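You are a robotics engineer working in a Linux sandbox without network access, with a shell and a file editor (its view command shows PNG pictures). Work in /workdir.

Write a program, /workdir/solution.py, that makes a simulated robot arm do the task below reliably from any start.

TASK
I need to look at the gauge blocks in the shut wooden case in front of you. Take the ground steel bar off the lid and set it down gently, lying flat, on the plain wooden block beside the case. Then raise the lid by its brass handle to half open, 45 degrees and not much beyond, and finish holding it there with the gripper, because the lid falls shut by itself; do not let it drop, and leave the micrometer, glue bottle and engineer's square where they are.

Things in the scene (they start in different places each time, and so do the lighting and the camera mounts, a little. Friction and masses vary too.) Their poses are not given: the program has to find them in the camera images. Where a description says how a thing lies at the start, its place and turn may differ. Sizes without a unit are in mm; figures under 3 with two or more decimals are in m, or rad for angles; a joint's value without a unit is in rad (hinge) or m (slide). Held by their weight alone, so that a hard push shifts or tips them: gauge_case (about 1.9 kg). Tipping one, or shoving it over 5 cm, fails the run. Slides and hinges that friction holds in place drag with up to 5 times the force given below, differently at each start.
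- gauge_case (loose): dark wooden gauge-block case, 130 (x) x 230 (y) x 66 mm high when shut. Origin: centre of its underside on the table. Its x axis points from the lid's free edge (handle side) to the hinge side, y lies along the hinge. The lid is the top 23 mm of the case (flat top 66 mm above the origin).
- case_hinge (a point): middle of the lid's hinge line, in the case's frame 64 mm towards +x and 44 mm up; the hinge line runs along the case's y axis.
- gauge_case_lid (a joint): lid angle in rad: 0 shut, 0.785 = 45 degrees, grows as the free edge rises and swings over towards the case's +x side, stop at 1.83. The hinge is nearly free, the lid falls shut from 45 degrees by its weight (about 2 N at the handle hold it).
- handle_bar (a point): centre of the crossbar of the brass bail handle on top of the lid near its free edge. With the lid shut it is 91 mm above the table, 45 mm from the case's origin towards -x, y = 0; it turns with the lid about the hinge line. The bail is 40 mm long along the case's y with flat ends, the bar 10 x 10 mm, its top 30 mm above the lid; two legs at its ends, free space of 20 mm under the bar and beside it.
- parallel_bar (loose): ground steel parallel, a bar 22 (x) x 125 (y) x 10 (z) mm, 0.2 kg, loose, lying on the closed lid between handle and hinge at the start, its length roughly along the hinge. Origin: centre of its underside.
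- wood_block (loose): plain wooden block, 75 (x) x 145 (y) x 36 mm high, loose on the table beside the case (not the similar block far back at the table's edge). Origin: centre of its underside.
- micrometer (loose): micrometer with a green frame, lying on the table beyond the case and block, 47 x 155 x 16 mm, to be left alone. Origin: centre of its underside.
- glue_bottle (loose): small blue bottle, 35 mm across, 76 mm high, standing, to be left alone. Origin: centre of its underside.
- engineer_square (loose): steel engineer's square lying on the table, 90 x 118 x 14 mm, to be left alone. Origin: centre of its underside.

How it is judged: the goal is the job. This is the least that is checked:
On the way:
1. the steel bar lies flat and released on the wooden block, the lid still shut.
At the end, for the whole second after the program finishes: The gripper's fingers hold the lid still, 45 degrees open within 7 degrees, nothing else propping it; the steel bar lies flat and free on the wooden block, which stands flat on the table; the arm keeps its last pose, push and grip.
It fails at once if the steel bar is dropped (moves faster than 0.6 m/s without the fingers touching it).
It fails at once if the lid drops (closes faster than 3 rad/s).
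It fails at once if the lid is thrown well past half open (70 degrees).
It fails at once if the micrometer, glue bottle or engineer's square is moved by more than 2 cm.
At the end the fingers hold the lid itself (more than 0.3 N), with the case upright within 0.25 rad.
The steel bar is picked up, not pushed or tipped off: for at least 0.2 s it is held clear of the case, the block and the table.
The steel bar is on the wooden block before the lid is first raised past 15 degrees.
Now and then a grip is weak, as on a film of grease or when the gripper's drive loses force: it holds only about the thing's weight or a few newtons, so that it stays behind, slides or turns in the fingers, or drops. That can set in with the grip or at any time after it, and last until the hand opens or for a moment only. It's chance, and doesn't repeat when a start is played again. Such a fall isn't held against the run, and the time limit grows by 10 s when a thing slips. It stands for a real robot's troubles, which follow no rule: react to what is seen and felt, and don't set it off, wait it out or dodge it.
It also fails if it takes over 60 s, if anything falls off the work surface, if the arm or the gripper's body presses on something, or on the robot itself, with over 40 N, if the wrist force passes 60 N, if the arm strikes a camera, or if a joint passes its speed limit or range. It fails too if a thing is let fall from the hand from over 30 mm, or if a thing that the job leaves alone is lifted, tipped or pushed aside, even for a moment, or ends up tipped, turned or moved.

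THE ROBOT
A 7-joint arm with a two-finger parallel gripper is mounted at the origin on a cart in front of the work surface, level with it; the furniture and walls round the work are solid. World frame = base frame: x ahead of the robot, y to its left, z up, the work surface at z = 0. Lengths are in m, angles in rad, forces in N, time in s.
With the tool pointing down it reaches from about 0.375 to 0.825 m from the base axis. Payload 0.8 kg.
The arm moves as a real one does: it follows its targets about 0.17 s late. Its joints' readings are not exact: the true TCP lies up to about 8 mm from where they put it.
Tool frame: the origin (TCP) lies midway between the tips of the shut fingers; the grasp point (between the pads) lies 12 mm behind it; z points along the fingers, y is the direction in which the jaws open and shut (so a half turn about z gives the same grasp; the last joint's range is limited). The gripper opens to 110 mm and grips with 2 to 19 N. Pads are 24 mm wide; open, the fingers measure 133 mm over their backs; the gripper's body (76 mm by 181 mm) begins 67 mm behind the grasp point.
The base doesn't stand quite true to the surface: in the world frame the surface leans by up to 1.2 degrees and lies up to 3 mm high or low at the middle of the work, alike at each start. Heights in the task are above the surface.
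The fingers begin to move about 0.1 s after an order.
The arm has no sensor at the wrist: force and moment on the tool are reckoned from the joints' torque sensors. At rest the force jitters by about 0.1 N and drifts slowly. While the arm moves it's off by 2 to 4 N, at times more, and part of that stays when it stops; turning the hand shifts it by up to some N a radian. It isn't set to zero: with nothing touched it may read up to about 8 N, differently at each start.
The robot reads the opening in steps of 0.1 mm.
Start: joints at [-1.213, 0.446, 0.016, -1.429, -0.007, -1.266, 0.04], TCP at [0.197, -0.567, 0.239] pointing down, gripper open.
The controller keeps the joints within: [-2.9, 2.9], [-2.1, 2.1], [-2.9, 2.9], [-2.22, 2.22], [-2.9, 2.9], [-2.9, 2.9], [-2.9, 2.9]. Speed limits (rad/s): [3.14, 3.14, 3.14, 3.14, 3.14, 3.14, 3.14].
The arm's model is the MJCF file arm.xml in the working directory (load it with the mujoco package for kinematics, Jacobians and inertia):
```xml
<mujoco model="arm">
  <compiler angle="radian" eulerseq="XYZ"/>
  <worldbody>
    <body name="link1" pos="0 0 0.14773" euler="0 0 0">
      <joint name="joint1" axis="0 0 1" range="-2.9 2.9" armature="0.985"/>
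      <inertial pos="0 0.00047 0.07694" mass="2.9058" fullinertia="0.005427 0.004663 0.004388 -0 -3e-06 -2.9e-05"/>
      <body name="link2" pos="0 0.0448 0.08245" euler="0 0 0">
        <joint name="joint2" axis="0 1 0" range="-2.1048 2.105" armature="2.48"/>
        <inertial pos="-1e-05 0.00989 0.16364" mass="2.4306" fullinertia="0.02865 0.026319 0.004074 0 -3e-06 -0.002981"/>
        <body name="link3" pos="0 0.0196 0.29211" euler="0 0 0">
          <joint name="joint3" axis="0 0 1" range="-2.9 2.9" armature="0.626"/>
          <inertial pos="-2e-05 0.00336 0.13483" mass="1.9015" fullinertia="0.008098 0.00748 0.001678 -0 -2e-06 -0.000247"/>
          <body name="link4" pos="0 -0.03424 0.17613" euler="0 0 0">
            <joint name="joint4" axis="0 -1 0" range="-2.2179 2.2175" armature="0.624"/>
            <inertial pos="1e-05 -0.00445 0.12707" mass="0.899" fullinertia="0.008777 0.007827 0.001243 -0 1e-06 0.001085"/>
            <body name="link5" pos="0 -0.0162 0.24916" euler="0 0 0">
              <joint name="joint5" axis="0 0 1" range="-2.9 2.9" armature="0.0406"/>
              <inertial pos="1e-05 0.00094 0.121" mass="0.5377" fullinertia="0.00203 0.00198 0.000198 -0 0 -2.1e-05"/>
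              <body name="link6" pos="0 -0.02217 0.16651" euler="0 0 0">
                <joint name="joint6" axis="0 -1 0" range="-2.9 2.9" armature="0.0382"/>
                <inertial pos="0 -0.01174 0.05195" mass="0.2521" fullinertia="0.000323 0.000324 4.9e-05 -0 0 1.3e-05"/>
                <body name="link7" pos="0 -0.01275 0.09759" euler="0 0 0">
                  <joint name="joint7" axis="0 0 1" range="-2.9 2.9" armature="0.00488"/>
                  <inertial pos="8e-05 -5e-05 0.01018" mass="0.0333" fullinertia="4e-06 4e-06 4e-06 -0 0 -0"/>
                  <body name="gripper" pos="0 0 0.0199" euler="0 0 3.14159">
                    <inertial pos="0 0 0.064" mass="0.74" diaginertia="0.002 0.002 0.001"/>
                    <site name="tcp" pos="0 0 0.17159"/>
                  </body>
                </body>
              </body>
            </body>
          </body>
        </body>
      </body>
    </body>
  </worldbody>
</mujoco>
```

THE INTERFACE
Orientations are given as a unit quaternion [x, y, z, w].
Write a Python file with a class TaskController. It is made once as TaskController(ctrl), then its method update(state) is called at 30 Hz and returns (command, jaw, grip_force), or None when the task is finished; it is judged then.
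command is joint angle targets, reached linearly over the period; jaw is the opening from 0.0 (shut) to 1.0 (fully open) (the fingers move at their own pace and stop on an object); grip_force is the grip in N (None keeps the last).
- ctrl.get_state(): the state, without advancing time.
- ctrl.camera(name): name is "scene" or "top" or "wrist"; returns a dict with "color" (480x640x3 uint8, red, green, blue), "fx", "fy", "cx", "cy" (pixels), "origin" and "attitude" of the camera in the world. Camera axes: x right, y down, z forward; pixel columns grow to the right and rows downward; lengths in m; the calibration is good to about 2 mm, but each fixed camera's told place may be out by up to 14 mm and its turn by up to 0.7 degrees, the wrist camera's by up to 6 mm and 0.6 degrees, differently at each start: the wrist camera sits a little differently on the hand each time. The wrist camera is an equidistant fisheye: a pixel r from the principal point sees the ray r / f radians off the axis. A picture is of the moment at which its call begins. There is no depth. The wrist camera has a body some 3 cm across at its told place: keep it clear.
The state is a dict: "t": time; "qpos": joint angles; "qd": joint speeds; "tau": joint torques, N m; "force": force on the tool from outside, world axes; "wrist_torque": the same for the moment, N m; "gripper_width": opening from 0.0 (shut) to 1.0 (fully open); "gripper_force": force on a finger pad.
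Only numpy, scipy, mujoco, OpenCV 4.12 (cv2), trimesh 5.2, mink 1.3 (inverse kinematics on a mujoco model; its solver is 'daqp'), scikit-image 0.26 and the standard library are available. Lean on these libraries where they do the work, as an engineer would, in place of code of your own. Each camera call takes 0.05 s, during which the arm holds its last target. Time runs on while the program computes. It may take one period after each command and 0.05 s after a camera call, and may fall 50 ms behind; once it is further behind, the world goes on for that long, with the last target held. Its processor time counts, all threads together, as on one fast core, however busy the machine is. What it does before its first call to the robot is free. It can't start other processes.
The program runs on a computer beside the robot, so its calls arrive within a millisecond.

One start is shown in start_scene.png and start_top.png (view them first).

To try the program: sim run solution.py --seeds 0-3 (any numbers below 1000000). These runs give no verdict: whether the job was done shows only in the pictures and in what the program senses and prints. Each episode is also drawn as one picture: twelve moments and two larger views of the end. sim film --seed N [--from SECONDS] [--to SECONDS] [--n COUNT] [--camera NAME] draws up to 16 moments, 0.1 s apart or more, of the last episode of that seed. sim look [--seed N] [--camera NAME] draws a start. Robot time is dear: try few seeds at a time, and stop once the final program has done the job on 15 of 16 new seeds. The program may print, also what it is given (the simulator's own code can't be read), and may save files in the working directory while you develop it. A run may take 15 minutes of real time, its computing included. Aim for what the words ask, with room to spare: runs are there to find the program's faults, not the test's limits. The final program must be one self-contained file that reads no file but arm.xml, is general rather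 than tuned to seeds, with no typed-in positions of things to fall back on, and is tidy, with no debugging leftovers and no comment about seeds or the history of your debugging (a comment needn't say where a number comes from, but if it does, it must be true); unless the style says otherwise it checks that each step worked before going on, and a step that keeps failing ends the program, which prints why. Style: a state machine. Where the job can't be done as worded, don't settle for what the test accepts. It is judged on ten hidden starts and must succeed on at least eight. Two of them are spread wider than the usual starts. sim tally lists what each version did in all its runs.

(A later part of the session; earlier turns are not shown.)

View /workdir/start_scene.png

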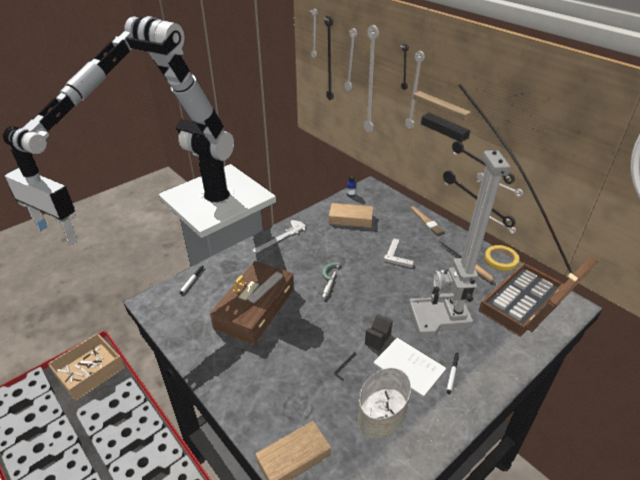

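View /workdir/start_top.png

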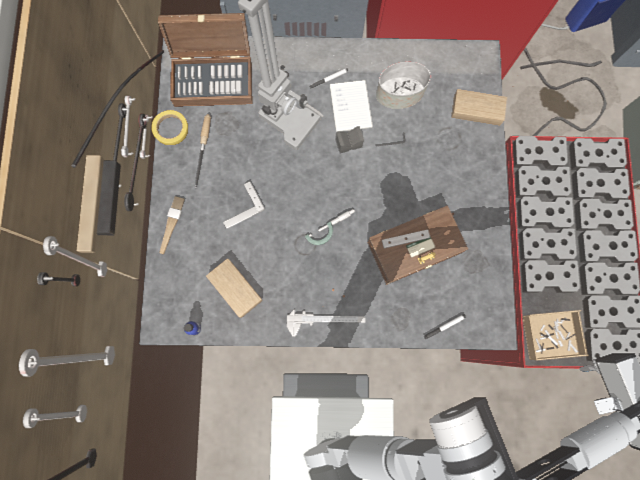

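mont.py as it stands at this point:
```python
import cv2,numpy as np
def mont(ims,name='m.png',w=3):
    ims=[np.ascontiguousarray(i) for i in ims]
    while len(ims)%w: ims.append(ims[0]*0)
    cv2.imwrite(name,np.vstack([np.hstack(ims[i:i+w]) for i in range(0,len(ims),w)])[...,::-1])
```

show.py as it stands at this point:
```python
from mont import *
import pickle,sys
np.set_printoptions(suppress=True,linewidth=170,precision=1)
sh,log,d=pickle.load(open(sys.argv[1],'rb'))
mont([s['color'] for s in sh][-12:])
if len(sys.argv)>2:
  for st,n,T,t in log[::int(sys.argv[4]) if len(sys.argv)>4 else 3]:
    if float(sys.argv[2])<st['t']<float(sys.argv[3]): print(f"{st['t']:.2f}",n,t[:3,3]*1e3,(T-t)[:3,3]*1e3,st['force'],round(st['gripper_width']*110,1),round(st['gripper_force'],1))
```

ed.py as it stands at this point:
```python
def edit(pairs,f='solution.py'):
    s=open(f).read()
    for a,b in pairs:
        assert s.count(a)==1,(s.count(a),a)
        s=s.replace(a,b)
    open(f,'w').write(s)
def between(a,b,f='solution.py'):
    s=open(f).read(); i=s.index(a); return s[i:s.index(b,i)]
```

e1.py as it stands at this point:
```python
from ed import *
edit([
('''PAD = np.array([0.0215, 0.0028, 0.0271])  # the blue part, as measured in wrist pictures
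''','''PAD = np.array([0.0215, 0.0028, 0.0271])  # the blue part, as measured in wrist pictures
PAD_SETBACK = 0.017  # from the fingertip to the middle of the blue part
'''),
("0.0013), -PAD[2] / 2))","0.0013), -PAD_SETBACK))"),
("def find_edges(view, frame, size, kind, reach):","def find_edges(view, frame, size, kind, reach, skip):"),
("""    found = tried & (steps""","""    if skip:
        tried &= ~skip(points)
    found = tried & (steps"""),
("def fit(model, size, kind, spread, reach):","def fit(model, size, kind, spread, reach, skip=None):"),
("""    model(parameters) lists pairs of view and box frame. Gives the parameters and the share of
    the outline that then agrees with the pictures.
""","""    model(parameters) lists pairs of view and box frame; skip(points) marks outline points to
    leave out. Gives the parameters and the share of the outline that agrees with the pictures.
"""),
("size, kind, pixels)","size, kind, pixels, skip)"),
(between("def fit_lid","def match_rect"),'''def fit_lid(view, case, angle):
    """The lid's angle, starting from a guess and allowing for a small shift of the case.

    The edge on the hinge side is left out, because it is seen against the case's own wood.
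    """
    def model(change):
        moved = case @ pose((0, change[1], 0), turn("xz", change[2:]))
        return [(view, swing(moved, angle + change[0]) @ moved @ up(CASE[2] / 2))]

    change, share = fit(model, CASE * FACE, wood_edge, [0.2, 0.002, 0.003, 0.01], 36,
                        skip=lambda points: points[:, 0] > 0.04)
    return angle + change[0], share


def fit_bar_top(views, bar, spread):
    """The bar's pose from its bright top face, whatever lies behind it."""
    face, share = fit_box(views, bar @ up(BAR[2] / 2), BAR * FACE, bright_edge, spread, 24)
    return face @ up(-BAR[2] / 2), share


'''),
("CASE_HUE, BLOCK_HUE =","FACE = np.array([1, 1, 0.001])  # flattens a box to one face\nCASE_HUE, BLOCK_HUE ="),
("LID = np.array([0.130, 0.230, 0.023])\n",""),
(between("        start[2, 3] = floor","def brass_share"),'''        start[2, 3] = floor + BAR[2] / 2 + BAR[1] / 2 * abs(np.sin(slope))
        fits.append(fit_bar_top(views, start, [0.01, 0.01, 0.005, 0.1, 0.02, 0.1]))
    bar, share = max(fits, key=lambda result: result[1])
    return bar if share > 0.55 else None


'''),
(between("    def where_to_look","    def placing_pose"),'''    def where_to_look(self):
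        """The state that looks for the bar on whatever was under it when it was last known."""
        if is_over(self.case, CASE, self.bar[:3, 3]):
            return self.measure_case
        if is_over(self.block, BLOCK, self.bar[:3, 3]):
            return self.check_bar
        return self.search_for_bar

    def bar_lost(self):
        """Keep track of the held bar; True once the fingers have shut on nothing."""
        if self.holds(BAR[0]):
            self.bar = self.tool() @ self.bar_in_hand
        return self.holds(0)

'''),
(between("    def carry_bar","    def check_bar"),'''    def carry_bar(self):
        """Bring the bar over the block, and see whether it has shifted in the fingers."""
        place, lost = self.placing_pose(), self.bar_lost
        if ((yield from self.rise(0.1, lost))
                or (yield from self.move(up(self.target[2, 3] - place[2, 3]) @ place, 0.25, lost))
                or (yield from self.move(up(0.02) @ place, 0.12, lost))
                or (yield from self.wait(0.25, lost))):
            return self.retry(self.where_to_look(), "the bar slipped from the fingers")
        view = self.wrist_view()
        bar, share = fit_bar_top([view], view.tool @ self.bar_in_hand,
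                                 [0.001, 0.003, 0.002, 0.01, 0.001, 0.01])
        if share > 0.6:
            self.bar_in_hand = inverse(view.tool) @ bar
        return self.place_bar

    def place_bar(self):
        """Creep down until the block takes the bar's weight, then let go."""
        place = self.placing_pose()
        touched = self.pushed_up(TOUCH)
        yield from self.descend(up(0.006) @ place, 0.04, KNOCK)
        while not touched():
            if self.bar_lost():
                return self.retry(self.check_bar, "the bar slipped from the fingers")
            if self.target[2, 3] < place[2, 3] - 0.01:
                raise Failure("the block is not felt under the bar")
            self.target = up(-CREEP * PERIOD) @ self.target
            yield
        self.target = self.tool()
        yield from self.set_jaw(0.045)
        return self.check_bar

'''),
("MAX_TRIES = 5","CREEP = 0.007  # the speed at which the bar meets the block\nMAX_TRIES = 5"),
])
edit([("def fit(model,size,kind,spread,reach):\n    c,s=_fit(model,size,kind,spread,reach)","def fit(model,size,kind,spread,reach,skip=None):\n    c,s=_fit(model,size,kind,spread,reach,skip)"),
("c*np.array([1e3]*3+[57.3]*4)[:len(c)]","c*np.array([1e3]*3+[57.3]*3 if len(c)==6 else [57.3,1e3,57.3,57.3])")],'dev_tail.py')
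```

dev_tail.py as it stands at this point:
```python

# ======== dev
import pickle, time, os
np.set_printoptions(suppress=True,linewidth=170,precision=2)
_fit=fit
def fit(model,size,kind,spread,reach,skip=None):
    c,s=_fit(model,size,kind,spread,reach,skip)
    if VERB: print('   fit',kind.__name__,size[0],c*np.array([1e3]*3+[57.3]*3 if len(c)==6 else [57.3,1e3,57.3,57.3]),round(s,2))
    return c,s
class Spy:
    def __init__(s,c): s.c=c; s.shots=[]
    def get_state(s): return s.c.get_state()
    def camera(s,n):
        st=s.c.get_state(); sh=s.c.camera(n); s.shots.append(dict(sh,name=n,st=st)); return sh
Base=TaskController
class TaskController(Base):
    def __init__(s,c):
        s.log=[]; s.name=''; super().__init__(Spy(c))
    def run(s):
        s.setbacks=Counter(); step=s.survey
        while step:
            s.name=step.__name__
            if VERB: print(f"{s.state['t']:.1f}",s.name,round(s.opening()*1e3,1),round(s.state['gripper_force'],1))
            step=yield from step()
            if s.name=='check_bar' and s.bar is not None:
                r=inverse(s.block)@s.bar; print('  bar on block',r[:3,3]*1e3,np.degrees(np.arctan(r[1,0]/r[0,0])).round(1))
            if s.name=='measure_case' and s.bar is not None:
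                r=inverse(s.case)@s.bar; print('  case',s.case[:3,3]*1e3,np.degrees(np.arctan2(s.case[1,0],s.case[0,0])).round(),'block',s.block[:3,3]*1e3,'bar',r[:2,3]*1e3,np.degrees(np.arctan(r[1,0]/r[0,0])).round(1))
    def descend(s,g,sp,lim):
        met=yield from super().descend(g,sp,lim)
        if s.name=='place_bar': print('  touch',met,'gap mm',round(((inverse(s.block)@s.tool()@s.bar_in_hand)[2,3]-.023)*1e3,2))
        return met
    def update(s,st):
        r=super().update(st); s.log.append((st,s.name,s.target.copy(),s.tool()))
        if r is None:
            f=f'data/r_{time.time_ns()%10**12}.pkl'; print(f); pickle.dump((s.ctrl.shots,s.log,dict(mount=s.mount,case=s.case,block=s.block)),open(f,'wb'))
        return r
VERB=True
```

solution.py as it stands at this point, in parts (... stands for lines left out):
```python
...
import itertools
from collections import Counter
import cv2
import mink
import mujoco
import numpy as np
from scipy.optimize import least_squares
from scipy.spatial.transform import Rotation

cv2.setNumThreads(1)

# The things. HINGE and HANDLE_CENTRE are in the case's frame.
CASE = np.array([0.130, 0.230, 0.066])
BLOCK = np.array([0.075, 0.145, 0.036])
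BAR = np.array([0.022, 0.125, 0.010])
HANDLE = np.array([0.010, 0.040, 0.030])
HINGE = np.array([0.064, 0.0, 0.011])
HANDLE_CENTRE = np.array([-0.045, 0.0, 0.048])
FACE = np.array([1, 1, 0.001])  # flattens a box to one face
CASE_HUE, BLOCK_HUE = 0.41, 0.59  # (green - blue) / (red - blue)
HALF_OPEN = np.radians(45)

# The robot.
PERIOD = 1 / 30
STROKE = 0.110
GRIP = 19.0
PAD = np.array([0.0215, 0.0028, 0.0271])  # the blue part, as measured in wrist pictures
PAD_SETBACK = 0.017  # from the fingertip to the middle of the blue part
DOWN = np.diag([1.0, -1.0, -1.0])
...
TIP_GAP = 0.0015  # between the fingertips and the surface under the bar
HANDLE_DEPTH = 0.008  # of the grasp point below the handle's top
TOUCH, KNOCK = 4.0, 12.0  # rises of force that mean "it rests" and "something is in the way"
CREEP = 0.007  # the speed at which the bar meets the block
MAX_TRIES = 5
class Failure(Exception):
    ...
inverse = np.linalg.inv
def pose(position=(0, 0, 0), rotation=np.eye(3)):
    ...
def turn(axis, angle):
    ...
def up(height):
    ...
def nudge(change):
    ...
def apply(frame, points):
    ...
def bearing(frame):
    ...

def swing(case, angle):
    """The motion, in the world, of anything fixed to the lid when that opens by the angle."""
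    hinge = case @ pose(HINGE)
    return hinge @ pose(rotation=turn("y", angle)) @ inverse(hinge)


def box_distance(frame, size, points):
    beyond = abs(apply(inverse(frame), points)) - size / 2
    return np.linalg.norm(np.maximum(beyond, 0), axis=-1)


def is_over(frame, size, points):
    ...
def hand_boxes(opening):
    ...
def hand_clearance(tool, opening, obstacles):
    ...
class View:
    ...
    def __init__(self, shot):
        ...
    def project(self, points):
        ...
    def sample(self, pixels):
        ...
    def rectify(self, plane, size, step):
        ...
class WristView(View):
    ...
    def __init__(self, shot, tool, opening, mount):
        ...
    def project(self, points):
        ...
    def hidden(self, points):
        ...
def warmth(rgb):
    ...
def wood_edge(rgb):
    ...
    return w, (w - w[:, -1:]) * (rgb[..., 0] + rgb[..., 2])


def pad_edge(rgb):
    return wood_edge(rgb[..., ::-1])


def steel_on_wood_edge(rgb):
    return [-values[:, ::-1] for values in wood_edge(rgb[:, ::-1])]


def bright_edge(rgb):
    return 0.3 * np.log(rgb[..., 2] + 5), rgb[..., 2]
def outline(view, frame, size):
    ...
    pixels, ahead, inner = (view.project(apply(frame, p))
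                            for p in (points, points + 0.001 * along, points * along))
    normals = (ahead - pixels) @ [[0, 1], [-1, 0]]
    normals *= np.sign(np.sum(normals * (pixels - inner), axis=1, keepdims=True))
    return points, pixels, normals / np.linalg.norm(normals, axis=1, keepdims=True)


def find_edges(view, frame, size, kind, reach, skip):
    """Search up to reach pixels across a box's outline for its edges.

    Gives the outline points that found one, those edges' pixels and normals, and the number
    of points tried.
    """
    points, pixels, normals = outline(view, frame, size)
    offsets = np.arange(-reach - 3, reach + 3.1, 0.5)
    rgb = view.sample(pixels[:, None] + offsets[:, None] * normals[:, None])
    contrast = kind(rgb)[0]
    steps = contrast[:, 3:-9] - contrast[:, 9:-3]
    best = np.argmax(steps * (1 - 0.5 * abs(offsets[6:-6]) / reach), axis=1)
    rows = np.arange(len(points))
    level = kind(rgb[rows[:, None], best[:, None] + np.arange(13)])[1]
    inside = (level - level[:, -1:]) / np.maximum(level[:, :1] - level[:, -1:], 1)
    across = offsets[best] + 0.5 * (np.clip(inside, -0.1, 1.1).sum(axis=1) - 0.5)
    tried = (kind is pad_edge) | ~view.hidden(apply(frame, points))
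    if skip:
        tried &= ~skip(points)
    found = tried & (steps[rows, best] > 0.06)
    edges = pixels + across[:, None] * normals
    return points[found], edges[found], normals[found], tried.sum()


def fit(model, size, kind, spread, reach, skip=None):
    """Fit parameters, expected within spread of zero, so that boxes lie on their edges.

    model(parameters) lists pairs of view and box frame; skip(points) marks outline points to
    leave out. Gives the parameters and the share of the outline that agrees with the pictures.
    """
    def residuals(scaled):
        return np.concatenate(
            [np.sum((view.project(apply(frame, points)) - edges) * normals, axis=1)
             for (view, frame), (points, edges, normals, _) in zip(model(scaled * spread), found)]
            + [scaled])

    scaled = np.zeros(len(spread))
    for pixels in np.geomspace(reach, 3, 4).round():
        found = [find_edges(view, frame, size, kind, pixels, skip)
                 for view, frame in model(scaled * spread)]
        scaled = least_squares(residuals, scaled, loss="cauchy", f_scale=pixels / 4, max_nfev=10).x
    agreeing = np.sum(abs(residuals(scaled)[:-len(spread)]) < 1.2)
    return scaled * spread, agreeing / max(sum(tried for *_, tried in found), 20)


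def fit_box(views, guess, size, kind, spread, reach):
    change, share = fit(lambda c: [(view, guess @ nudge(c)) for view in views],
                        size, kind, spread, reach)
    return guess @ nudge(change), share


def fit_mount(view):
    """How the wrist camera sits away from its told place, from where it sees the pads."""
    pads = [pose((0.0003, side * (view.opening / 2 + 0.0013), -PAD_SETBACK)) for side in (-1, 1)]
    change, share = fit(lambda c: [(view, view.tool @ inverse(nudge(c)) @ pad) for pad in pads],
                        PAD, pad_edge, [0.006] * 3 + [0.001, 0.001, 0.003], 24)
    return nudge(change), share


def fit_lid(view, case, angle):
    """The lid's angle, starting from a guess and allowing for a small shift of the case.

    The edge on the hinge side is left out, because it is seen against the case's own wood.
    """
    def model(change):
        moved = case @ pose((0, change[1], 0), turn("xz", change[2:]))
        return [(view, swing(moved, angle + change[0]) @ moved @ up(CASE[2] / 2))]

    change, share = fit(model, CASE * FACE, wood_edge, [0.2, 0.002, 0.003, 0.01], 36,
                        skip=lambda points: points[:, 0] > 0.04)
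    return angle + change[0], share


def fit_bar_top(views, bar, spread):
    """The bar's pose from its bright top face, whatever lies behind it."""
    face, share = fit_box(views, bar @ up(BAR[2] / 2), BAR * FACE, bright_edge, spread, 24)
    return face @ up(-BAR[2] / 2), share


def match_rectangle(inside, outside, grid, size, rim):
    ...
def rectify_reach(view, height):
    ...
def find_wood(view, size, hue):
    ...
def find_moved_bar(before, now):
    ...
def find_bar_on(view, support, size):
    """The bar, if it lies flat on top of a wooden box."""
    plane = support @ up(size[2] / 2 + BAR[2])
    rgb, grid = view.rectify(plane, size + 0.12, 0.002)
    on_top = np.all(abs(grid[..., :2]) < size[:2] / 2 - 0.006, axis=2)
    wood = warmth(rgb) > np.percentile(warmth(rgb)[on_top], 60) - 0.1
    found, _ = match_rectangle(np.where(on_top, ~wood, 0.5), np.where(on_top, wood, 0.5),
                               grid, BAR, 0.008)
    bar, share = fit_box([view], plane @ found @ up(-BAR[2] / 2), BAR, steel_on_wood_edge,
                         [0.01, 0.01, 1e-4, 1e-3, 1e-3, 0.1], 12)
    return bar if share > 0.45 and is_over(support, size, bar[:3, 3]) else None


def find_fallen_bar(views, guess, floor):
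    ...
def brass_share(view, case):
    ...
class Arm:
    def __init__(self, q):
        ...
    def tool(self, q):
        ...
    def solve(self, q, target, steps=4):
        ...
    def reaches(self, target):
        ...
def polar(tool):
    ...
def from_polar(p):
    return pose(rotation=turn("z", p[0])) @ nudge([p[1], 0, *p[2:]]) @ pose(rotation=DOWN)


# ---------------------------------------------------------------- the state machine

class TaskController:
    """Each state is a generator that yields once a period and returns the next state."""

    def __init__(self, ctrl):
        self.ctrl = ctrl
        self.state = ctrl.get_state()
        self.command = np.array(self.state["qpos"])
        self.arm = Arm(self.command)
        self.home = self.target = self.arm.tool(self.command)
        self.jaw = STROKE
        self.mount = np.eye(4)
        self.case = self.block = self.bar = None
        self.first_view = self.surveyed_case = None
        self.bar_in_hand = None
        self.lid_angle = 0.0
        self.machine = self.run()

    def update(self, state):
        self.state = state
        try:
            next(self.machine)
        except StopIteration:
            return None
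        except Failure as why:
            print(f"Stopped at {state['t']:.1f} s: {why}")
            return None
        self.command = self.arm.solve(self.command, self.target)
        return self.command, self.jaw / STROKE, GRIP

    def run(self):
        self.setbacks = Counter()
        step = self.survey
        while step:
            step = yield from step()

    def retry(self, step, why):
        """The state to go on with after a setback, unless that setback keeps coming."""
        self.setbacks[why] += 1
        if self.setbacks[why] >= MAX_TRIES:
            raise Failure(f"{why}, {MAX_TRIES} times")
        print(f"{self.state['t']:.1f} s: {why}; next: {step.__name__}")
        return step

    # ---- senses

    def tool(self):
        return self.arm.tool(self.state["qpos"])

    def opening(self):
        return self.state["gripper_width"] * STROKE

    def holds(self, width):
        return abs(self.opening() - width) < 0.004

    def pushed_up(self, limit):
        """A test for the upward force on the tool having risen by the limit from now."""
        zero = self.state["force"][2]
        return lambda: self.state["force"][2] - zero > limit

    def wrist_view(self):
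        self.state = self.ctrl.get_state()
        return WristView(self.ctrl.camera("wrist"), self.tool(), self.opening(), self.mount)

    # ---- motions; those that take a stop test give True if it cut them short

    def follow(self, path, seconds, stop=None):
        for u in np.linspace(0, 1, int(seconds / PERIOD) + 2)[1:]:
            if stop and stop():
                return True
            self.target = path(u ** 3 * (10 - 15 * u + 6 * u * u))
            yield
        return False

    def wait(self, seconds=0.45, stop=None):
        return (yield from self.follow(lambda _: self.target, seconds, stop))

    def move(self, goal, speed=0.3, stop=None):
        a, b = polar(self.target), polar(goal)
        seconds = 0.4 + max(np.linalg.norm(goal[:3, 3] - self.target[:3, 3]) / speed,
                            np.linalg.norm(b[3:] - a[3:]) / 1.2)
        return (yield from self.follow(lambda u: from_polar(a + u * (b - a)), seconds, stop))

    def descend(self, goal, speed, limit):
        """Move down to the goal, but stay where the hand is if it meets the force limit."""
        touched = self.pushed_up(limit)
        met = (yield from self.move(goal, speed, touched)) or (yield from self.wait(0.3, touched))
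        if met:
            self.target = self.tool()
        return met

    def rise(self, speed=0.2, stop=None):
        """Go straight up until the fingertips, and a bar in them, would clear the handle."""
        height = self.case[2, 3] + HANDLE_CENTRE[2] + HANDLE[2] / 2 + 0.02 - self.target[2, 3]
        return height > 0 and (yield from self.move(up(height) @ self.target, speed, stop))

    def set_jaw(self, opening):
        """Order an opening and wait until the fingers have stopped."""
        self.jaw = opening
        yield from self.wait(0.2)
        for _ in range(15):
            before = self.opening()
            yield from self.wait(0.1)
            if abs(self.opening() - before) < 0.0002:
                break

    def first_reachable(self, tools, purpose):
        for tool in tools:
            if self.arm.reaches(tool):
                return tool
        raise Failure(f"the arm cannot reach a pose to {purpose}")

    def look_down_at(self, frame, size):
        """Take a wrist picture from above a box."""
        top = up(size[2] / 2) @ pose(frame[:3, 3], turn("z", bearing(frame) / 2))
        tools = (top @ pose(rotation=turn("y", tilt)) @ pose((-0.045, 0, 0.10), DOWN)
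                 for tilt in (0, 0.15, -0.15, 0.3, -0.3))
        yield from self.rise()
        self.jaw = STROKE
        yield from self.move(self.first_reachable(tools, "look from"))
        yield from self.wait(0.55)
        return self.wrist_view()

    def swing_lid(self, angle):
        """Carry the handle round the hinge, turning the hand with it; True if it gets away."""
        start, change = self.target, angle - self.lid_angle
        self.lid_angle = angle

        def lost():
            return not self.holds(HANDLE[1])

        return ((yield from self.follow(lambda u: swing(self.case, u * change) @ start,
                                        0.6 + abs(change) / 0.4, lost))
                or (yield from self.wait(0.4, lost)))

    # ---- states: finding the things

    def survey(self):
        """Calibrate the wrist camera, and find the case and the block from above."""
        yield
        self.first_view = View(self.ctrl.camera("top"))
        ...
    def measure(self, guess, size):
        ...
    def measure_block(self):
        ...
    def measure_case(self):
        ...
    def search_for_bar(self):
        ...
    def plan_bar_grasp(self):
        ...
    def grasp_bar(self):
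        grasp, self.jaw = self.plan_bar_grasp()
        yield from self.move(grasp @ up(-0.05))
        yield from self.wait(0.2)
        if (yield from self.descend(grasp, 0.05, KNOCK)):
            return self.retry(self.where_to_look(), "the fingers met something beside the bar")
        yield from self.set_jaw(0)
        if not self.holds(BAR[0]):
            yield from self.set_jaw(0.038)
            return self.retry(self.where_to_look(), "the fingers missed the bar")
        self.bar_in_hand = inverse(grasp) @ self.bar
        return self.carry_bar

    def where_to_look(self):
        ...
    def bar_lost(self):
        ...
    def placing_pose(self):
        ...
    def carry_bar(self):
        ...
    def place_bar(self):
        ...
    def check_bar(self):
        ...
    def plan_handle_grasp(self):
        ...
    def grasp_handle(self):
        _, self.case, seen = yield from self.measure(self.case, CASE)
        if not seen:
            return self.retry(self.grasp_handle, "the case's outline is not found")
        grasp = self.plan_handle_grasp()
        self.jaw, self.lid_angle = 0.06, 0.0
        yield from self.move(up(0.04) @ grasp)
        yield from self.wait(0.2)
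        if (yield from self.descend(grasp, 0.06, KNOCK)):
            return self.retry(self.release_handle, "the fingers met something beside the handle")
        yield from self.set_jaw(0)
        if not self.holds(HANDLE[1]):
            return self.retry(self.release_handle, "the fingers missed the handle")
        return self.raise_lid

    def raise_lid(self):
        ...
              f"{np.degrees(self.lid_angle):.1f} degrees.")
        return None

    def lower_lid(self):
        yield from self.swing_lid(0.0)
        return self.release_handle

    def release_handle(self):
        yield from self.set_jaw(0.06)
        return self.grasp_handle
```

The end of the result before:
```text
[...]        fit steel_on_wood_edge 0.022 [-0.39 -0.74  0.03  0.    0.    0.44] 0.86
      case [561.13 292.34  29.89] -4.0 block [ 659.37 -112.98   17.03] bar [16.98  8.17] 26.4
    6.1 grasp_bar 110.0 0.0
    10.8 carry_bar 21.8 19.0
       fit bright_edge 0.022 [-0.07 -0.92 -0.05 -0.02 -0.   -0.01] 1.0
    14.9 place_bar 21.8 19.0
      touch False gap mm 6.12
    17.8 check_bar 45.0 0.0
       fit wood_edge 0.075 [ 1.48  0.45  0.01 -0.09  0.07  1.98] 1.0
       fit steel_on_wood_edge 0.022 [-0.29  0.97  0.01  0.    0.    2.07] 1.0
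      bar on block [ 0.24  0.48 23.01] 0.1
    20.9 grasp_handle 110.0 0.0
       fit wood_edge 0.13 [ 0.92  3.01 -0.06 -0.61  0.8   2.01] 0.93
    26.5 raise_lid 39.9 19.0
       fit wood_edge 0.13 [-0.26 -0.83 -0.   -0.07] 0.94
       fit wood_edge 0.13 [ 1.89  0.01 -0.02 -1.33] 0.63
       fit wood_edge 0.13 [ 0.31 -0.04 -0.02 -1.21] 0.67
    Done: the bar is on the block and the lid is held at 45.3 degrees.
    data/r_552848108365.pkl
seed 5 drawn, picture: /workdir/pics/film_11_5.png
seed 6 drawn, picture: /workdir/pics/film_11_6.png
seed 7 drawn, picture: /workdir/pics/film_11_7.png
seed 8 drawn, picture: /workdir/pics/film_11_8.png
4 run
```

```bash
cd /workdir; python -c "
from mont import *
import pickle
L=lambda f:pickle.load(open(f'data/r_{f}.pkl','rb'))[0]
a,b,c=L(550227141552),L(552848108365),L(552548693623)
mont([s['color'] for s in (a[-1],b[-1],c[3],c[4])],w=2)"; cp m.png m2.png; python show.py data/r_552548693623.pkl 9.5 11.3 3;  python show.py data/r_552548693623.pkl 15.6 17.5 2; python show.py data/r_552548693623.pkl 25 33 8
```

View /workdir/m2.png

```text
9.51 grasp_bar [ 540.5 -163.5   91.2] [ -0.8   0.1 -11.1] [-2.8 -1.2  1.5] 37.9 0.0
9.61 grasp_bar [ 540.1 -163.5   85.1] [-0.4  0.  -9. ] [-2.2 -0.1  1.3] 37.9 0.0
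9.71 grasp_bar [ 539.9 -163.4   80. ] [-0.2 -0.  -6.6] [-2.8 -2.4  1.5] 37.9 0.0
9.81 grasp_bar [ 539.7 -163.4   76.2] [-0.1 -0.  -4.1] [-2.6 -2.7  0.9] 37.9 0.0
9.91 grasp_bar [ 539.6 -163.4   73.7] [-0.  -0.  -1.9] [-2.2 -2.6  1.1] 37.9 0.0
10.01 grasp_bar [ 539.6 -163.4   72.5] [-0.  -0.  -0.7] [-1.6 -1.9  1.3] 37.9 0.0
10.11 grasp_bar [ 539.7 -163.5   72.1] [-0.1  0.  -0.3] [-1.8 -1.9  1.3] 37.9 0.0
10.21 grasp_bar [ 539.7 -163.5   72. ] [-0.1  0.  -0.2] [-1.9 -1.9  0.9] 37.9 0.0
10.31 grasp_bar [ 539.7 -163.5   71.9] [-0.1  0.  -0.1] [-1.8 -1.9  1. ] 37.9 0.0
10.41 grasp_bar [ 539.7 -163.5   71.9] [-0.1  0.  -0.1] [-1.7 -1.9  0.9] 37.9 0.0
10.51 grasp_bar [ 539.7 -163.5   71.9] [-0.   0.  -0.1] [-1.8 -1.8  0.9] 29.2 0.0
10.61 grasp_bar [ 539.8 -163.5   71.9] [-0.1  0.  -0. ] [-1.8 -1.6  1.6] 21.8 19.0
10.71 grasp_bar [ 539.8 -163.5   71.8] [-0.1  0.  -0. ] [-1.9 -1.8  1.7] 21.8 19.0
10.81 carry_bar [ 539.8 -163.5   71.8] [-0.1  0.  -0. ] [-1.9 -1.8  1.7] 21.8 19.0
10.91 carry_bar [ 539.8 -163.5   71.8] [-0.1  0.   1.3] [-1.9 -1.7  1.8] 21.8 19.0
11.01 carry_bar [ 539.7 -163.5   71.9] [-0.1  0.   5.7] [-1.1 -1.9  1.2] 21.8 19.0
11.11 carry_bar [ 538.5 -163.2   71.9] [ 1.2 -0.3 13.4] [-0.9 -3.   0.4] 21.8 19.0
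11.21 carry_bar [ 535.9 -162.4   74.3] [ 3.7 -1.  20.7] [-1.6 -2.4 -2.5] 21.7 19.0
15.66 place_bar [606.7 170.3  43.2] [-0.1  0.2 -0.1] [-2.6 -3.7 -1.6] 21.7 19.0
15.72 place_bar [606.7 170.3  43.2] [-0.1  0.2 -0.4] [-2.7 -3.7 -1.6] 21.7 19.0
15.79 place_bar [606.7 170.3  43.2] [-0.1  0.2 -0.8] [-2.6 -3.6 -1.7] 21.7 19.0
15.86 place_bar [606.8 170.3  43.2] [-0.2  0.2 -1.3] [-2.8 -3.3 -1.6] 21.7 19.0
15.93 place_bar [606.9 170.4  43. ] [-0.2  0.2 -1.5] [-2.8 -3.  -1.6] 21.7 19.0
15.99 place_bar [606.9 170.4  42.5] [-0.3  0.1 -1.6] [-2.  -3.5 -1.2] 21.7 19.0
16.06 place_bar [606.7 170.3  41.9] [-0.1  0.2 -1.4] [-2.6 -4.2 -1.5] 21.7 19.0
16.12 place_bar [606.5 170.2  41.3] [ 0.1  0.3 -1.3] [-2.9 -3.3 -1.7] 21.7 19.0
16.19 place_bar [606.5 170.2  40.8] [ 0.1  0.3 -1.3] [-2.7 -2.6 -1.9] 21.7 19.0
16.26 place_bar [606.6 170.3  40.4] [ 0.1  0.3 -1.3] [-2.5 -2.9 -1.7] 21.7 19.0
16.32 place_bar [606.6 170.3  40. ] [ 0.   0.2 -1.3] [-2.4 -3.  -1.8] 21.7 19.0
16.39 place_bar [606.6 170.3  39.5] [-0.   0.2 -1.3] [-2.3 -3.3 -1.5] 21.7 19.0
16.46 place_bar [606.6 170.3  39.1] [-0.   0.2 -1.4] [-2.2 -3.  -1.9] 21.7 19.0
16.52 place_bar [606.6 170.3  38.6] [-0.   0.2 -1.4] [-2.2 -3.  -1.8] 21.7 19.0
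16.59 place_bar [606.6 170.3  38.2] [-0.   0.2 -1.4] [-2.7 -2.7 -1.7] 21.7 19.0
16.66 place_bar [606.7 170.3  37.8] [-0.1  0.2 -1.5] [-2.7 -3.  -0.6] 21.7 19.0
16.73 place_bar [606.8 170.3  37.8] [-0.2  0.2 -1.9] [-3.2 -3.1  1.4] 21.8 19.0
16.79 place_bar [607.  170.4  37.7] [-0.1 -0.   0. ] [-3.3 -3.3  3.5] 21.8 19.0
16.86 place_bar [607.1 170.4  37.7] [-0.2 -0.   0. ] [-3.3 -3.5  3.8] 21.8 19.0
16.93 place_bar [607.3 170.5  37.6] [-0.4 -0.1  0.2] [-2.  -2.9 -0.1] 26.5 0.0
16.99 place_bar [607.3 170.5  37.6] [-0.3 -0.1  0.2] [-2.1 -3.5 -0.1] 34.9 0.0
17.06 place_bar [607.2 170.5  37.6] [-0.3 -0.1  0.2] [-2.1 -3.6 -0.4] 42.2 0.0
17.12 place_bar [607.3 170.5  37.6] [-0.3 -0.1  0.2] [-2.2 -3.5 -0.4] 44.4 0.0
17.19 place_bar [607.2 170.5  37.6] [-0.3 -0.1  0.2] [-2.1 -3.4 -0.3] 44.9 0.0
17.26 place_bar [607.1 170.4  37.6] [-0.2 -0.1  0.2] [-2.  -3.5 -0.2] 45.0 0.0
17.32 place_bar [607.1 170.4  37.6] [-0.1 -0.1  0.2] [-2.  -3.5 -0.1] 45.0 0.0
17.39 check_bar [607.  170.4  37.6] [-0.1 -0.1  0.2] [-2.1 -3.4 -0.1] 45.0 0.0
17.46 check_bar [607.  170.4  37.6] [-0.  -0.   1.3] [-2.1 -3.5 -0.3] 45.0 0.0
25.16 grasp_handle [ 468.5 -118.4   79. ] [-0.   0.  -0.1] [-0.2 -1.7  1.6] 60.0 0.0
25.43 grasp_handle [ 468.2 -118.5   78.9] [0.3 0.2 0.1] [-0.8 -3.8  1.9] 39.9 19.0
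25.69 raise_lid [ 468.2 -118.6   78.9] [0.3 0.2 0.2] [-0.5 -2.9  3. ] 39.9 19.0
25.96 raise_lid [ 467.1 -118.3   78.9] [ 2.7 -0.6  4.1] [ 2.7 -1.5 -0.6] 39.9 19.0
26.23 raise_lid [ 468.5 -118.7   84.2] [ 4.4 -1.2  6.9] [ 0.3 -0.3 -2.4] 39.9 19.0
26.49 raise_lid [ 471.4 -119.5   91.4] [ 3.9 -1.2  4.8] [ 0.9 -0.4 -0.6] 39.9 19.0
26.76 raise_lid [ 473.2 -120.1   95.3] [ 2.3 -0.7  1.5] [-1.1 -0.2 -0.5] 39.9 19.0
27.02 raise_lid [ 473.6 -120.2   95.9] [ 2.  -0.6  0.8] [-3.1  0.5  0.6] 39.9 19.0
27.34 raise_lid [ 473.6 -120.2   96. ] [ 2.  -0.6  1. ] [-4.3  0.6  1.1] 39.9 19.0
27.61 raise_lid [ 474.1 -120.4   97. ] [ 3.2 -1.   3.2] [-4.   1.3  1. ] 39.9 19.0
27.88 raise_lid [ 476.6 -121.2  101.6] [ 5.4 -1.9  6.5] [-5.1  0.1  2.3] 39.9 19.0
28.14 raise_lid [ 482.2 -123.1  110.7] [ 7.9 -2.9  8.3] [-6.   1.4  3.5] 39.9 19.0
28.41 raise_lid [ 491.3 -126.3  122.1] [ 9.3 -3.5  7.6] [-5.8  1.5  4.2] 39.9 19.0
28.68 raise_lid [ 502.2 -130.3  132.7] [ 8.5 -3.2  5.2] [-5.1  1.8  4.5] 39.9 19.0
28.94 raise_lid [ 512. -134.  140.] [ 5.7 -2.   2.3] [-5.   0.2  5.7] 39.9 19.1
29.21 raise_lid [ 518.4 -136.2  143.4] [ 1.7 -0.8  0.3] [-4.2 -1.7  4.3] 39.9 19.0
29.48 raise_lid [ 520.4 -136.8  144.3] [-0.2 -0.2 -0.6] [-3.3  0.6  4.5] 39.9 19.0
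29.74 raise_lid [ 520.6 -136.9  144.3] [-0.3 -0.1 -0.6] [-3.4  0.7  4.5] 39.9 19.0
30.06 raise_lid [ 520.6 -136.9  144.3] [-0.6 -0.  -0.7] [-3.3  0.6  4.4] 39.9 19.0
30.32 raise_lid [ 520.9 -137.   144.4] [-2.   0.5 -1.4] [-7.3  2.1 10.8] 39.9 19.0
30.59 raise_lid [ 520.7 -136.9  144.1] [-2.   0.5 -1.2] [-6.7  2.3 10.9] 39.9 19.0
30.86 raise_lid [ 520.5 -136.8  144. ] [-1.9  0.4 -1.1] [-7.   2.9 11.1] 39.9 19.0
```

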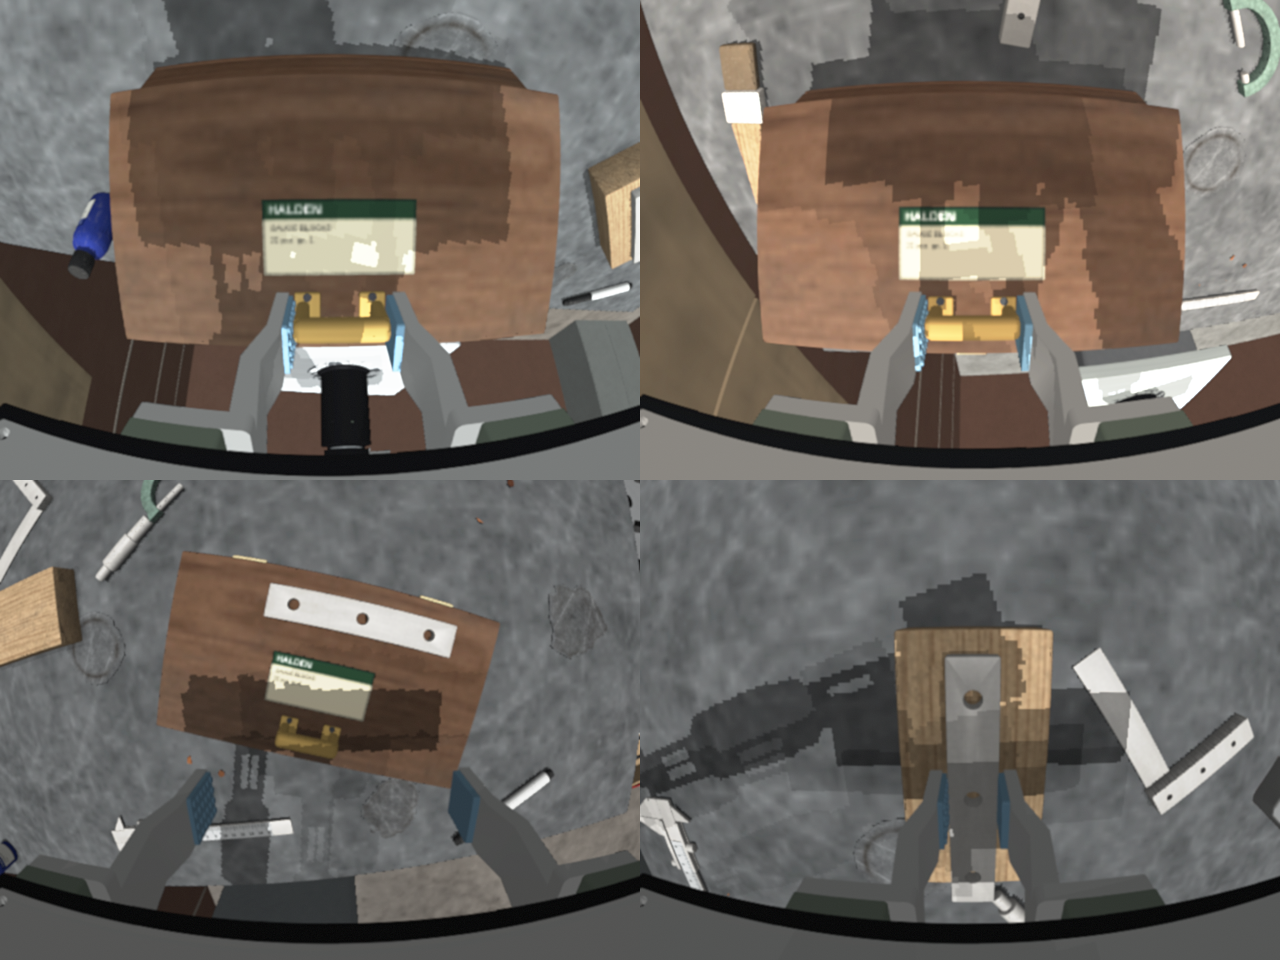

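```bash
cd /workdir; cat > t6.py <<'E'
from solution import *
import pickle,glob
A=Arm(np.zeros(7))
for f in sorted(glob.glob('data/r_*')):
    sh,log,d=pickle.load(open(f,'rb')); s=sh[-4]
    v=WristView(s,A.tool(s['st']['qpos']),.11,d['mount'])
    rgb,g=v.rectify(d['case']@up(.033),(.06,.1),.0001); w=warmth(rgb); m=w<np.percentile(w,80)-.12
    xs=g[m.mean(1)>.35,0,0]; ys=g[0,m.mean(0)>.3,1]; print(np.round([xs.min()*1e3,xs.max()*1e3,ys.min()*1e3,ys.max()*1e3],1), brass_share(v,d['case']),brass_share(v,d['case']@pose(rotation=turn('z',np.pi))))
E
python t6.py
```

```text
[-28.1   7.1 -35.4  35.6] 0.953125 0.0
[-28.1   7.1 -35.2  35.5] 0.875 0.0
[-28.1   7.1 -35.5  35.5] 0.95703125 0.0
[-28.1   7.1 -35.5  35.3] 0.91015625 0.0
[-28.    7.1 -35.5  35.3] 0.8828125 0.0
[-27.9   7.1 -35.3  35.4] 0.9296875 0.0
```

```bash
cd /workdir; sed -i 's/steel_on_wood_edge/grey_on_wood_edge/g' solution.py; cat > e2.py <<'E'
from ed import *
edit([
("# The things. HINGE and HANDLE_CENTRE are in the case's frame.","# The things' sizes, and places in the case's frame. The label was measured in wrist pictures."),
("HINGE = np","LABEL = np.array([0.0345, 0.070, 0.0001])\nHINGE = np"),
("FACE = np.array([1, 1, 0.001])  # flattens a box to one face\n","LABEL_CENTRE = np.array([-0.0105, 0.0, 0.0333])\n"),
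("    face, share = fit_box(views, bar @ up(BAR[2] / 2), BAR * FACE, bright_edge, spread, 24)","    face, share = fit_box(views, bar @ up(BAR[2] / 2), BAR * (1, 1, 0.01), bright_edge, spread, 24)"),
("kind, reach, skip):","kind, reach):"),
("""    if skip:
        tried &= ~skip(points)
""",""),
(between("def fit(model","def fit_box"),'''def fit(model, size, kind, spread, reach):
    """Fit parameters, expected within spread of zero, so that boxes lie on their edges.

    model(parameters) lists pairs of view and box frame. Gives the parameters and the share of
    the outline that then agrees with the pictures.
    """
    def misses(scaled):
        return np.concatenate(
            [np.sum((view.project(apply(frame, points)) - edges) * normals, axis=1)
             for (view, frame), (points, edges, normals, _) in zip(model(scaled * spread), found)])

    def residuals(scaled, softness):
        miss = misses(scaled)
        return np.concatenate([miss / np.hypot(1, miss / softness), scaled])

    scaled = np.zeros(len(spread))
    for pixels in np.geomspace(reach, 3, 4).round():
        found = [find_edges(view, frame, size, kind, pixels)
                 for view, frame in model(scaled * spread)]
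        scaled = least_squares(residuals, scaled, args=(pixels / 2,), max_nfev=10).x
    agreeing = np.sum(abs(misses(scaled)) < 1.2)
    return scaled * spread, agreeing / max(sum(tried for *_, tried in found), 20)


'''),
("[0.006] * 3 + [0.001, 0.001, 0.003]","[0.006] * 3 + [5e-4, 5e-4, 0.003]"),
(between("def fit_lid","def fit_bar_top"),'''def fit_handle(view, guess):
    """The held handle's pose, from the label beside it, which always has wood all round it."""
    label = pose(LABEL_CENTRE - HANDLE_CENTRE)
    change, share = fit(lambda c: [(view, guess @ nudge(c) @ label)], LABEL, grey_on_wood_edge,
                        [0.005, 0.001, 0.01, 0.003, 0.03, 0.01], 20)
    return guess @ nudge(change), share


'''),
("def box_distance",'''def lid_angle(case, handle):
    """How far the lid is open when its handle has the given pose."""
    now, shut = apply(inverse(case), handle[:3, 3]) - HINGE, HANDLE_CENTRE - HINGE
    return np.arctan2(now[2], -now[0]) - np.arctan2(shut[2], -shut[0])


def box_distance'''),
("""        self.bar_in_hand = None
        self.lid_angle = 0.0
""","""        self.bar_in_hand = self.handle_in_hand = None
        self.setbacks = Counter()
"""),
("""        self.setbacks = Counter()
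        step =""","        step ="),
("    def pushed_up",'''    def grips(self, width):
        return self.holds(width) and self.state["gripper_force"] > GRIP / 2

    def pushed_up'''),
(between("    def swing_lid","    # ---- states: finding"),'''    def swing_lid(self, angle, stop):
        """Carry the handle round the hinge to a lid angle, turning the hand with it."""
        start = self.target
        change = angle - lid_angle(self.case, start @ self.handle_in_hand)
        return ((yield from self.follow(lambda u: swing(self.case, u * change) @ start,
                                        0.6 + abs(change) / 0.4, stop))
                or (yield from self.wait(0.25, stop)))

'''),
("""        if not self.holds(BAR[0]):
            yield from self.set_jaw(0.038)
            return self.retry(self.where_to_look(), "the fingers missed the bar")""",
"""        if not self.grips(BAR[0]):
            yield from self.set_jaw(opening)
            return self.retry(self.where_to_look(), "the fingers have no firm grip on the bar")"""),
("        grasp, self.jaw = self.plan_bar_grasp()\n","        grasp, opening = self.plan_bar_grasp()\n        self.jaw = opening\n"),
("self.jaw, self.lid_angle = 0.06, 0.0","self.jaw = 0.06"),
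(between("""        if not self.holds(HANDLE[1]):
            return self.retry(self.release_handle, "the fingers missed""","    def release_handle"),
'''        if not self.grips(HANDLE[1]):
            return self.retry(self.release_handle, "the fingers have no firm grip on the handle")
        view = self.wrist_view()
        handle, share = fit_handle(view, self.case @ pose(HANDLE_CENTRE))
        if share < 0.5:
            return self.retry(self.release_handle, "the lid is not seen under the hand")
        self.handle_in_hand = inverse(view.tool) @ handle
        return self.raise_lid

    def handle_lost(self):
        return not self.holds(HANDLE[1])

    def handle_slide(self):
        """How far the handle has slid in the fingers since the last look; infinite if unseen."""
        view, before = self.wrist_view(), self.handle_in_hand
        handle, share = fit_handle(view, view.tool @ before)
        if share < 0.5:
            return np.inf
        self.handle_in_hand = inverse(view.tool) @ handle
        return np.linalg.norm((self.handle_in_hand - before)[:3, 3])

    def raise_lid(self):
        """Open the lid a little, then to half open, seeing each time that it has followed."""
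        for angle in (np.radians(8), HALF_OPEN):
            if (yield from self.swing_lid(angle, self.handle_lost)):
                return self.retry(self.release_handle, "the handle slipped from the fingers")
            if self.handle_slide() > 0.004 or not self.grips(HANDLE[1]):
                return self.retry(self.lower_lid, "the grip on the handle is giving way")
        return self.hold_lid

    def hold_lid(self):
        """See that the lid is half open and stays there."""
        if (yield from self.wait(0.7, self.handle_lost)):
            return self.retry(self.release_handle, "the handle slipped from the fingers")
        if self.handle_slide() > 0.0015 or not self.grips(HANDLE[1]):
            return self.retry(self.lower_lid, "the grip on the handle is giving way")
        angle = lid_angle(self.case, self.tool() @ self.handle_in_hand)
        if abs(angle - HALF_OPEN) > np.radians(3):
            return self.retry(self.lower_lid, "the lid is not at half open")
        print(f"Done: the bar is on the block, the lid held at {np.degrees(angle):.1f} degrees.")
        return None

    def lower_lid(self):
        shut = self.pushed_up(KNOCK)
        yield from self.swing_lid(0.0, lambda: shut() or self.handle_lost())
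        return self.release_handle

'''),
])
edit([("reach,skip=None)","reach)"),("reach,skip)","reach)"),
(between("    def descend","    def update",'dev_tail.py'),'''    def set_jaw(s,o):
        if s.name=='place_bar': print('  release gap mm',round(((inverse(s.block)@s.tool()@s.bar_in_hand)[2,3]-.023)*1e3,2),'in hand',s.bar_in_hand[:3,3]*1e3)
        yield from super().set_jaw(o)
    def handle_slide(s):
        r=super().handle_slide(); print('  slide',round(r*1e3,2),s.handle_in_hand[:3,3]*1e3,'share',LAST[0],s.state['force']); return r
'''),("    if VERB: print('   fit'","    LAST[0]=round(s,2)\n    if VERB or s<.75: print('   fit'"),("VERB=True","VERB=False; LAST=[0]")],'dev_tail.py')
E
python e2.py;  cat solution.py dev_tail.py > dev.py; sim run dev.py --seeds 8-15
```

```text
seed 8: ran (40.58 s, 1.25 s of it while the program computed)
  peaks (forces smoothed over 0.04 s; joint_speed as a share of its limit): {'wrist_N': 6.5, 'joint_speed': 0.53}
  printed:
      case [561.33 292.18  29.97] -4.0 block [ 659.39 -113.07   17.01] bar [17.18  8.39] 26.5
    11.3 s: the bar slipped from the fingers; next: measure_case
      case [561.34 292.14  29.86] -4.0 block [ 659.39 -113.07   17.01] bar [12.76  5.56] 26.6
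      release gap mm 0.07 in hand [-0.73  0.01 -3.29]
      bar on block [ 0.37  0.17 23.01] 0.0
      slide 2.9 [-0.44  0.16 -7.05] share 0.99 [-0.5  -0.    2.91]
      slide 0.41 [-0.22  0.44 -7.26] share 0.99 [ 0.64 -0.82  5.9 ]
      slide 0.04 [-0.21  0.43 -7.23] share 0.98 [0.81 0.09 5.85]
    Done: the bar is on the block, the lid held at 45.6 degrees.
    data/r_249693821210.pkl
seed 9: ran (30.71 s, 1.02 s of it while the program computed)
  peaks (forces smoothed over 0.04 s; joint_speed as a share of its limit): {'wrist_N': 10.33, 'joint_speed': 0.48}
  printed:
      case [532.35 -59.69  34.38] 3.0 block [578.24 223.78  15.56] bar [23.36 15.7 ] 13.7
      release gap mm -0.25 in hand [-0.36  0.11 -2.47]
      bar on block [ 0.85 -0.44 23.03] 0.2
      slide 0.82 [-1.16  0.15 -8.44] share 1.0 [-2.85 -1.3  -2.95]
      slide 0.47 [-1.05  0.07 -8.89] share 1.0 [ -0.85  -0.68 -10.73]
      slide 0.26 [-0.88  0.04 -9.09] share 1.0 [ -0.47   0.94 -12.03]
    Done: the bar is on the block, the lid held at 45.4 degrees.
    data/r_241013052857.pkl
seed 10: ran (29.11 s, 1.06 s of it while the program computed)
  peaks (forces smoothed over 0.04 s; joint_speed as a share of its limit): {'wrist_N': 7.13, 'joint_speed': 0.48}
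  printed:
      case [598.    68.82  32.03] -32.0 block [ 493.9  -148.4    20.72] bar [22.8  25.53] -5.8
      release gap mm 0.83 in hand [-0.47  0.1  -3.58]
      bar on block [ 0.01  0.53 23.02] 0.1
      slide 0.9 [ 0.71  0.13 -8.29] share 1.0 [-0.73  3.92 -0.57]
      slide 0.38 [ 0.46  0.15 -8.  ] share 1.0 [1.75 2.44 1.03]
      slide 0.59 [ 0.72  0.08 -8.52] share 1.0 [0.59 4.64 6.75]
    Done: the bar is on the block, the lid held at 45.3 degrees.
    data/r_237606131231.pkl
seed 11: ran (29.42 s, 1.07 s of it while the program computed)
  peaks (forces smoothed over 0.04 s; joint_speed as a share of its limit): {'wrist_N': 7.25, 'joint_speed': 0.54}
  printed:
      case [592.72 102.67  31.62] -46.0 block [ 485.19 -218.93   21.19] bar [25.08 -7.05] 3.8
      release gap mm 0.04 in hand [-0.15  0.07 -2.99]
      bar on block [-0.08 -0.39 23.03] 0.0
      slide 0.29 [-0.59  0.36 -6.52] share 1.0 [-3.73  3.88 -2.82]
      slide 0.9 [-0.43  0.33 -7.4 ] share 0.99 [ 1.06 -0.51 -0.79]
      slide 0.63 [ 0.01  0.25 -7.84] share 1.0 [-4.21 -3.07  3.48]
    Done: the bar is on the block, the lid held at 45.8 degrees.
    data/r_240854994237.pkl
seed 12: ran (30.42 s, 1.07 s of it while the program computed)
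  peaks (forces smoothed over 0.04 s; joint_speed as a share of its limit): {'wrist_N': 6.0, 'joint_speed': 0.36}
  printed:
       fit grey_on_wood_edge 0.022 [-0.25  0.83  0.04 -0.   -0.   -1.55] 0.68
      case [ 576.61 -248.27   34.9 ] -32.0 block [551.37 102.11  17.09] bar [ 13.2  -14.15] -31.5
      release gap mm -0.03 in hand [-0.66  0.11 -3.17]
      bar on block [-1.15  0.55 23.04] 0.2
      slide 0.55 [-0.68  0.15 -7.59] share 1.0 [-3.77  5.05  0.12]
      slide 0.67 [-0.73  0.15 -8.25] share 0.99 [-2.38  4.5   2.49]
      slide 0.2 [-0.61  0.1  -8.41] share 0.99 [-2.14  4.33  2.85]
    Done: the bar is on the block, the lid held at 45.4 degrees.
    data/r_265750556123.pkl
seed 13: ran (38.05 s, 1.15 s of it while the program computed)
  peaks (forces smoothed over 0.04 s; joint_speed as a share of its limit): {'wrist_N': 15.96, 'joint_speed': 0.49}
  printed:
      case [498.85 -74.96  35.34] 1.0 block [587.   185.15  16.07] bar [24.1  25.75] 9.9
      release gap mm -0.38 in hand [-0.27  0.02 -2.45]
      bar on block [ 1.   -0.88 23.02] 0.3
      slide 4.15 [ 0.29  0.01 -9.7 ] share 0.99 [-3.13  2.12  2.6 ]
    25.7 s: the grip on the handle is giving way; next: lower_lid
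      slide 3.37 [ 0.55  0.01 -9.94] share 1.0 [-3.64  2.13  2.12]
      slide 1.53 [ 0.09 -0.02 -8.48] share 1.0 [ 3.37  2.65 -7.36]
      slide 0.1 [ 0.02 -0.01 -8.55] share 1.0 [ 4.31  3.72 -9.38]
    Done: the bar is on the block, the lid held at 44.3 degrees.
    data/r_274417161766.pkl
seed 14: ran (32.05 s, 1.03 s of it while the program computed)
  peaks (forces smoothed over 0.04 s; joint_speed as a share of its limit): {'wrist_N': 10.55, 'joint_speed': 0.52}
  printed:
      case [474.99 -76.41  35.81] 2.0 block [469.02 280.12  17.03] bar [13.07  4.07] -19.9
      release gap mm 0.42 in hand [-0.6   0.15 -3.24]
      bar on block [ 0.2   0.93 23.  ] 0.0
      slide 0.74 [  1.08   0.1  -10.16] share 1.0 [-0.81 -0.95 -1.96]
      slide 0.41 [ 1.02 -0.02 -9.77] share 1.0 [ 2.97  1.14 -9.48]
      slide 0.5 [  1.24  -0.06 -10.21] share 1.0 [  2.67   1.89 -10.06]
    Done: the bar is on the block, the lid held at 45.1 degrees.
    data/r_269387641126.pkl
seed 15: ran (30.27 s, 1.02 s of it while the program computed)
  peaks (forces smoothed over 0.04 s; joint_speed as a share of its limit): {'wrist_N': 7.22, 'joint_speed': 0.52}
  printed:
      case [606.73 135.99  30.54] -15.0 block [ 579.15 -107.44   17.85] bar [15.52 42.05] -5.1
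      release gap mm -0.67 in hand [-0.9   0.15 -1.63]
      bar on block [-0.68  1.24 23.02] 0.1
      slide 1.29 [ 0.25  0.09 -6.31] share 1.0 [-5.59 -0.3   2.05]
      slide 1.01 [ 0.46  0.17 -7.29] share 1.0 [-5.06 -0.2   6.84]
      slide 0.25 [ 0.62  0.2  -7.48] share 1.0 [-4.94  0.95  6.88]
    Done: the bar is on the block, the lid held at 46.6 degrees.
    data/r_280362601902.pkl
seed 8 drawn, picture: /workdir/pics/film_19_8.png
seed 9 drawn, picture: /workdir/pics/film_19_9.png
seed 10 drawn, picture: /workdir/pics/film_19_10.png
seed 11 drawn, picture: /workdir/pics/film_19_11.png
seed 12 drawn, picture: /workdir/pics/film_19_12.png
seed 13 drawn, picture: /workdir/pics/film_19_13.png
seed 14 drawn, picture: /workdir/pics/film_19_14.png
seed 15 drawn, picture: /workdir/pics/film_19_15.png
8 run
```

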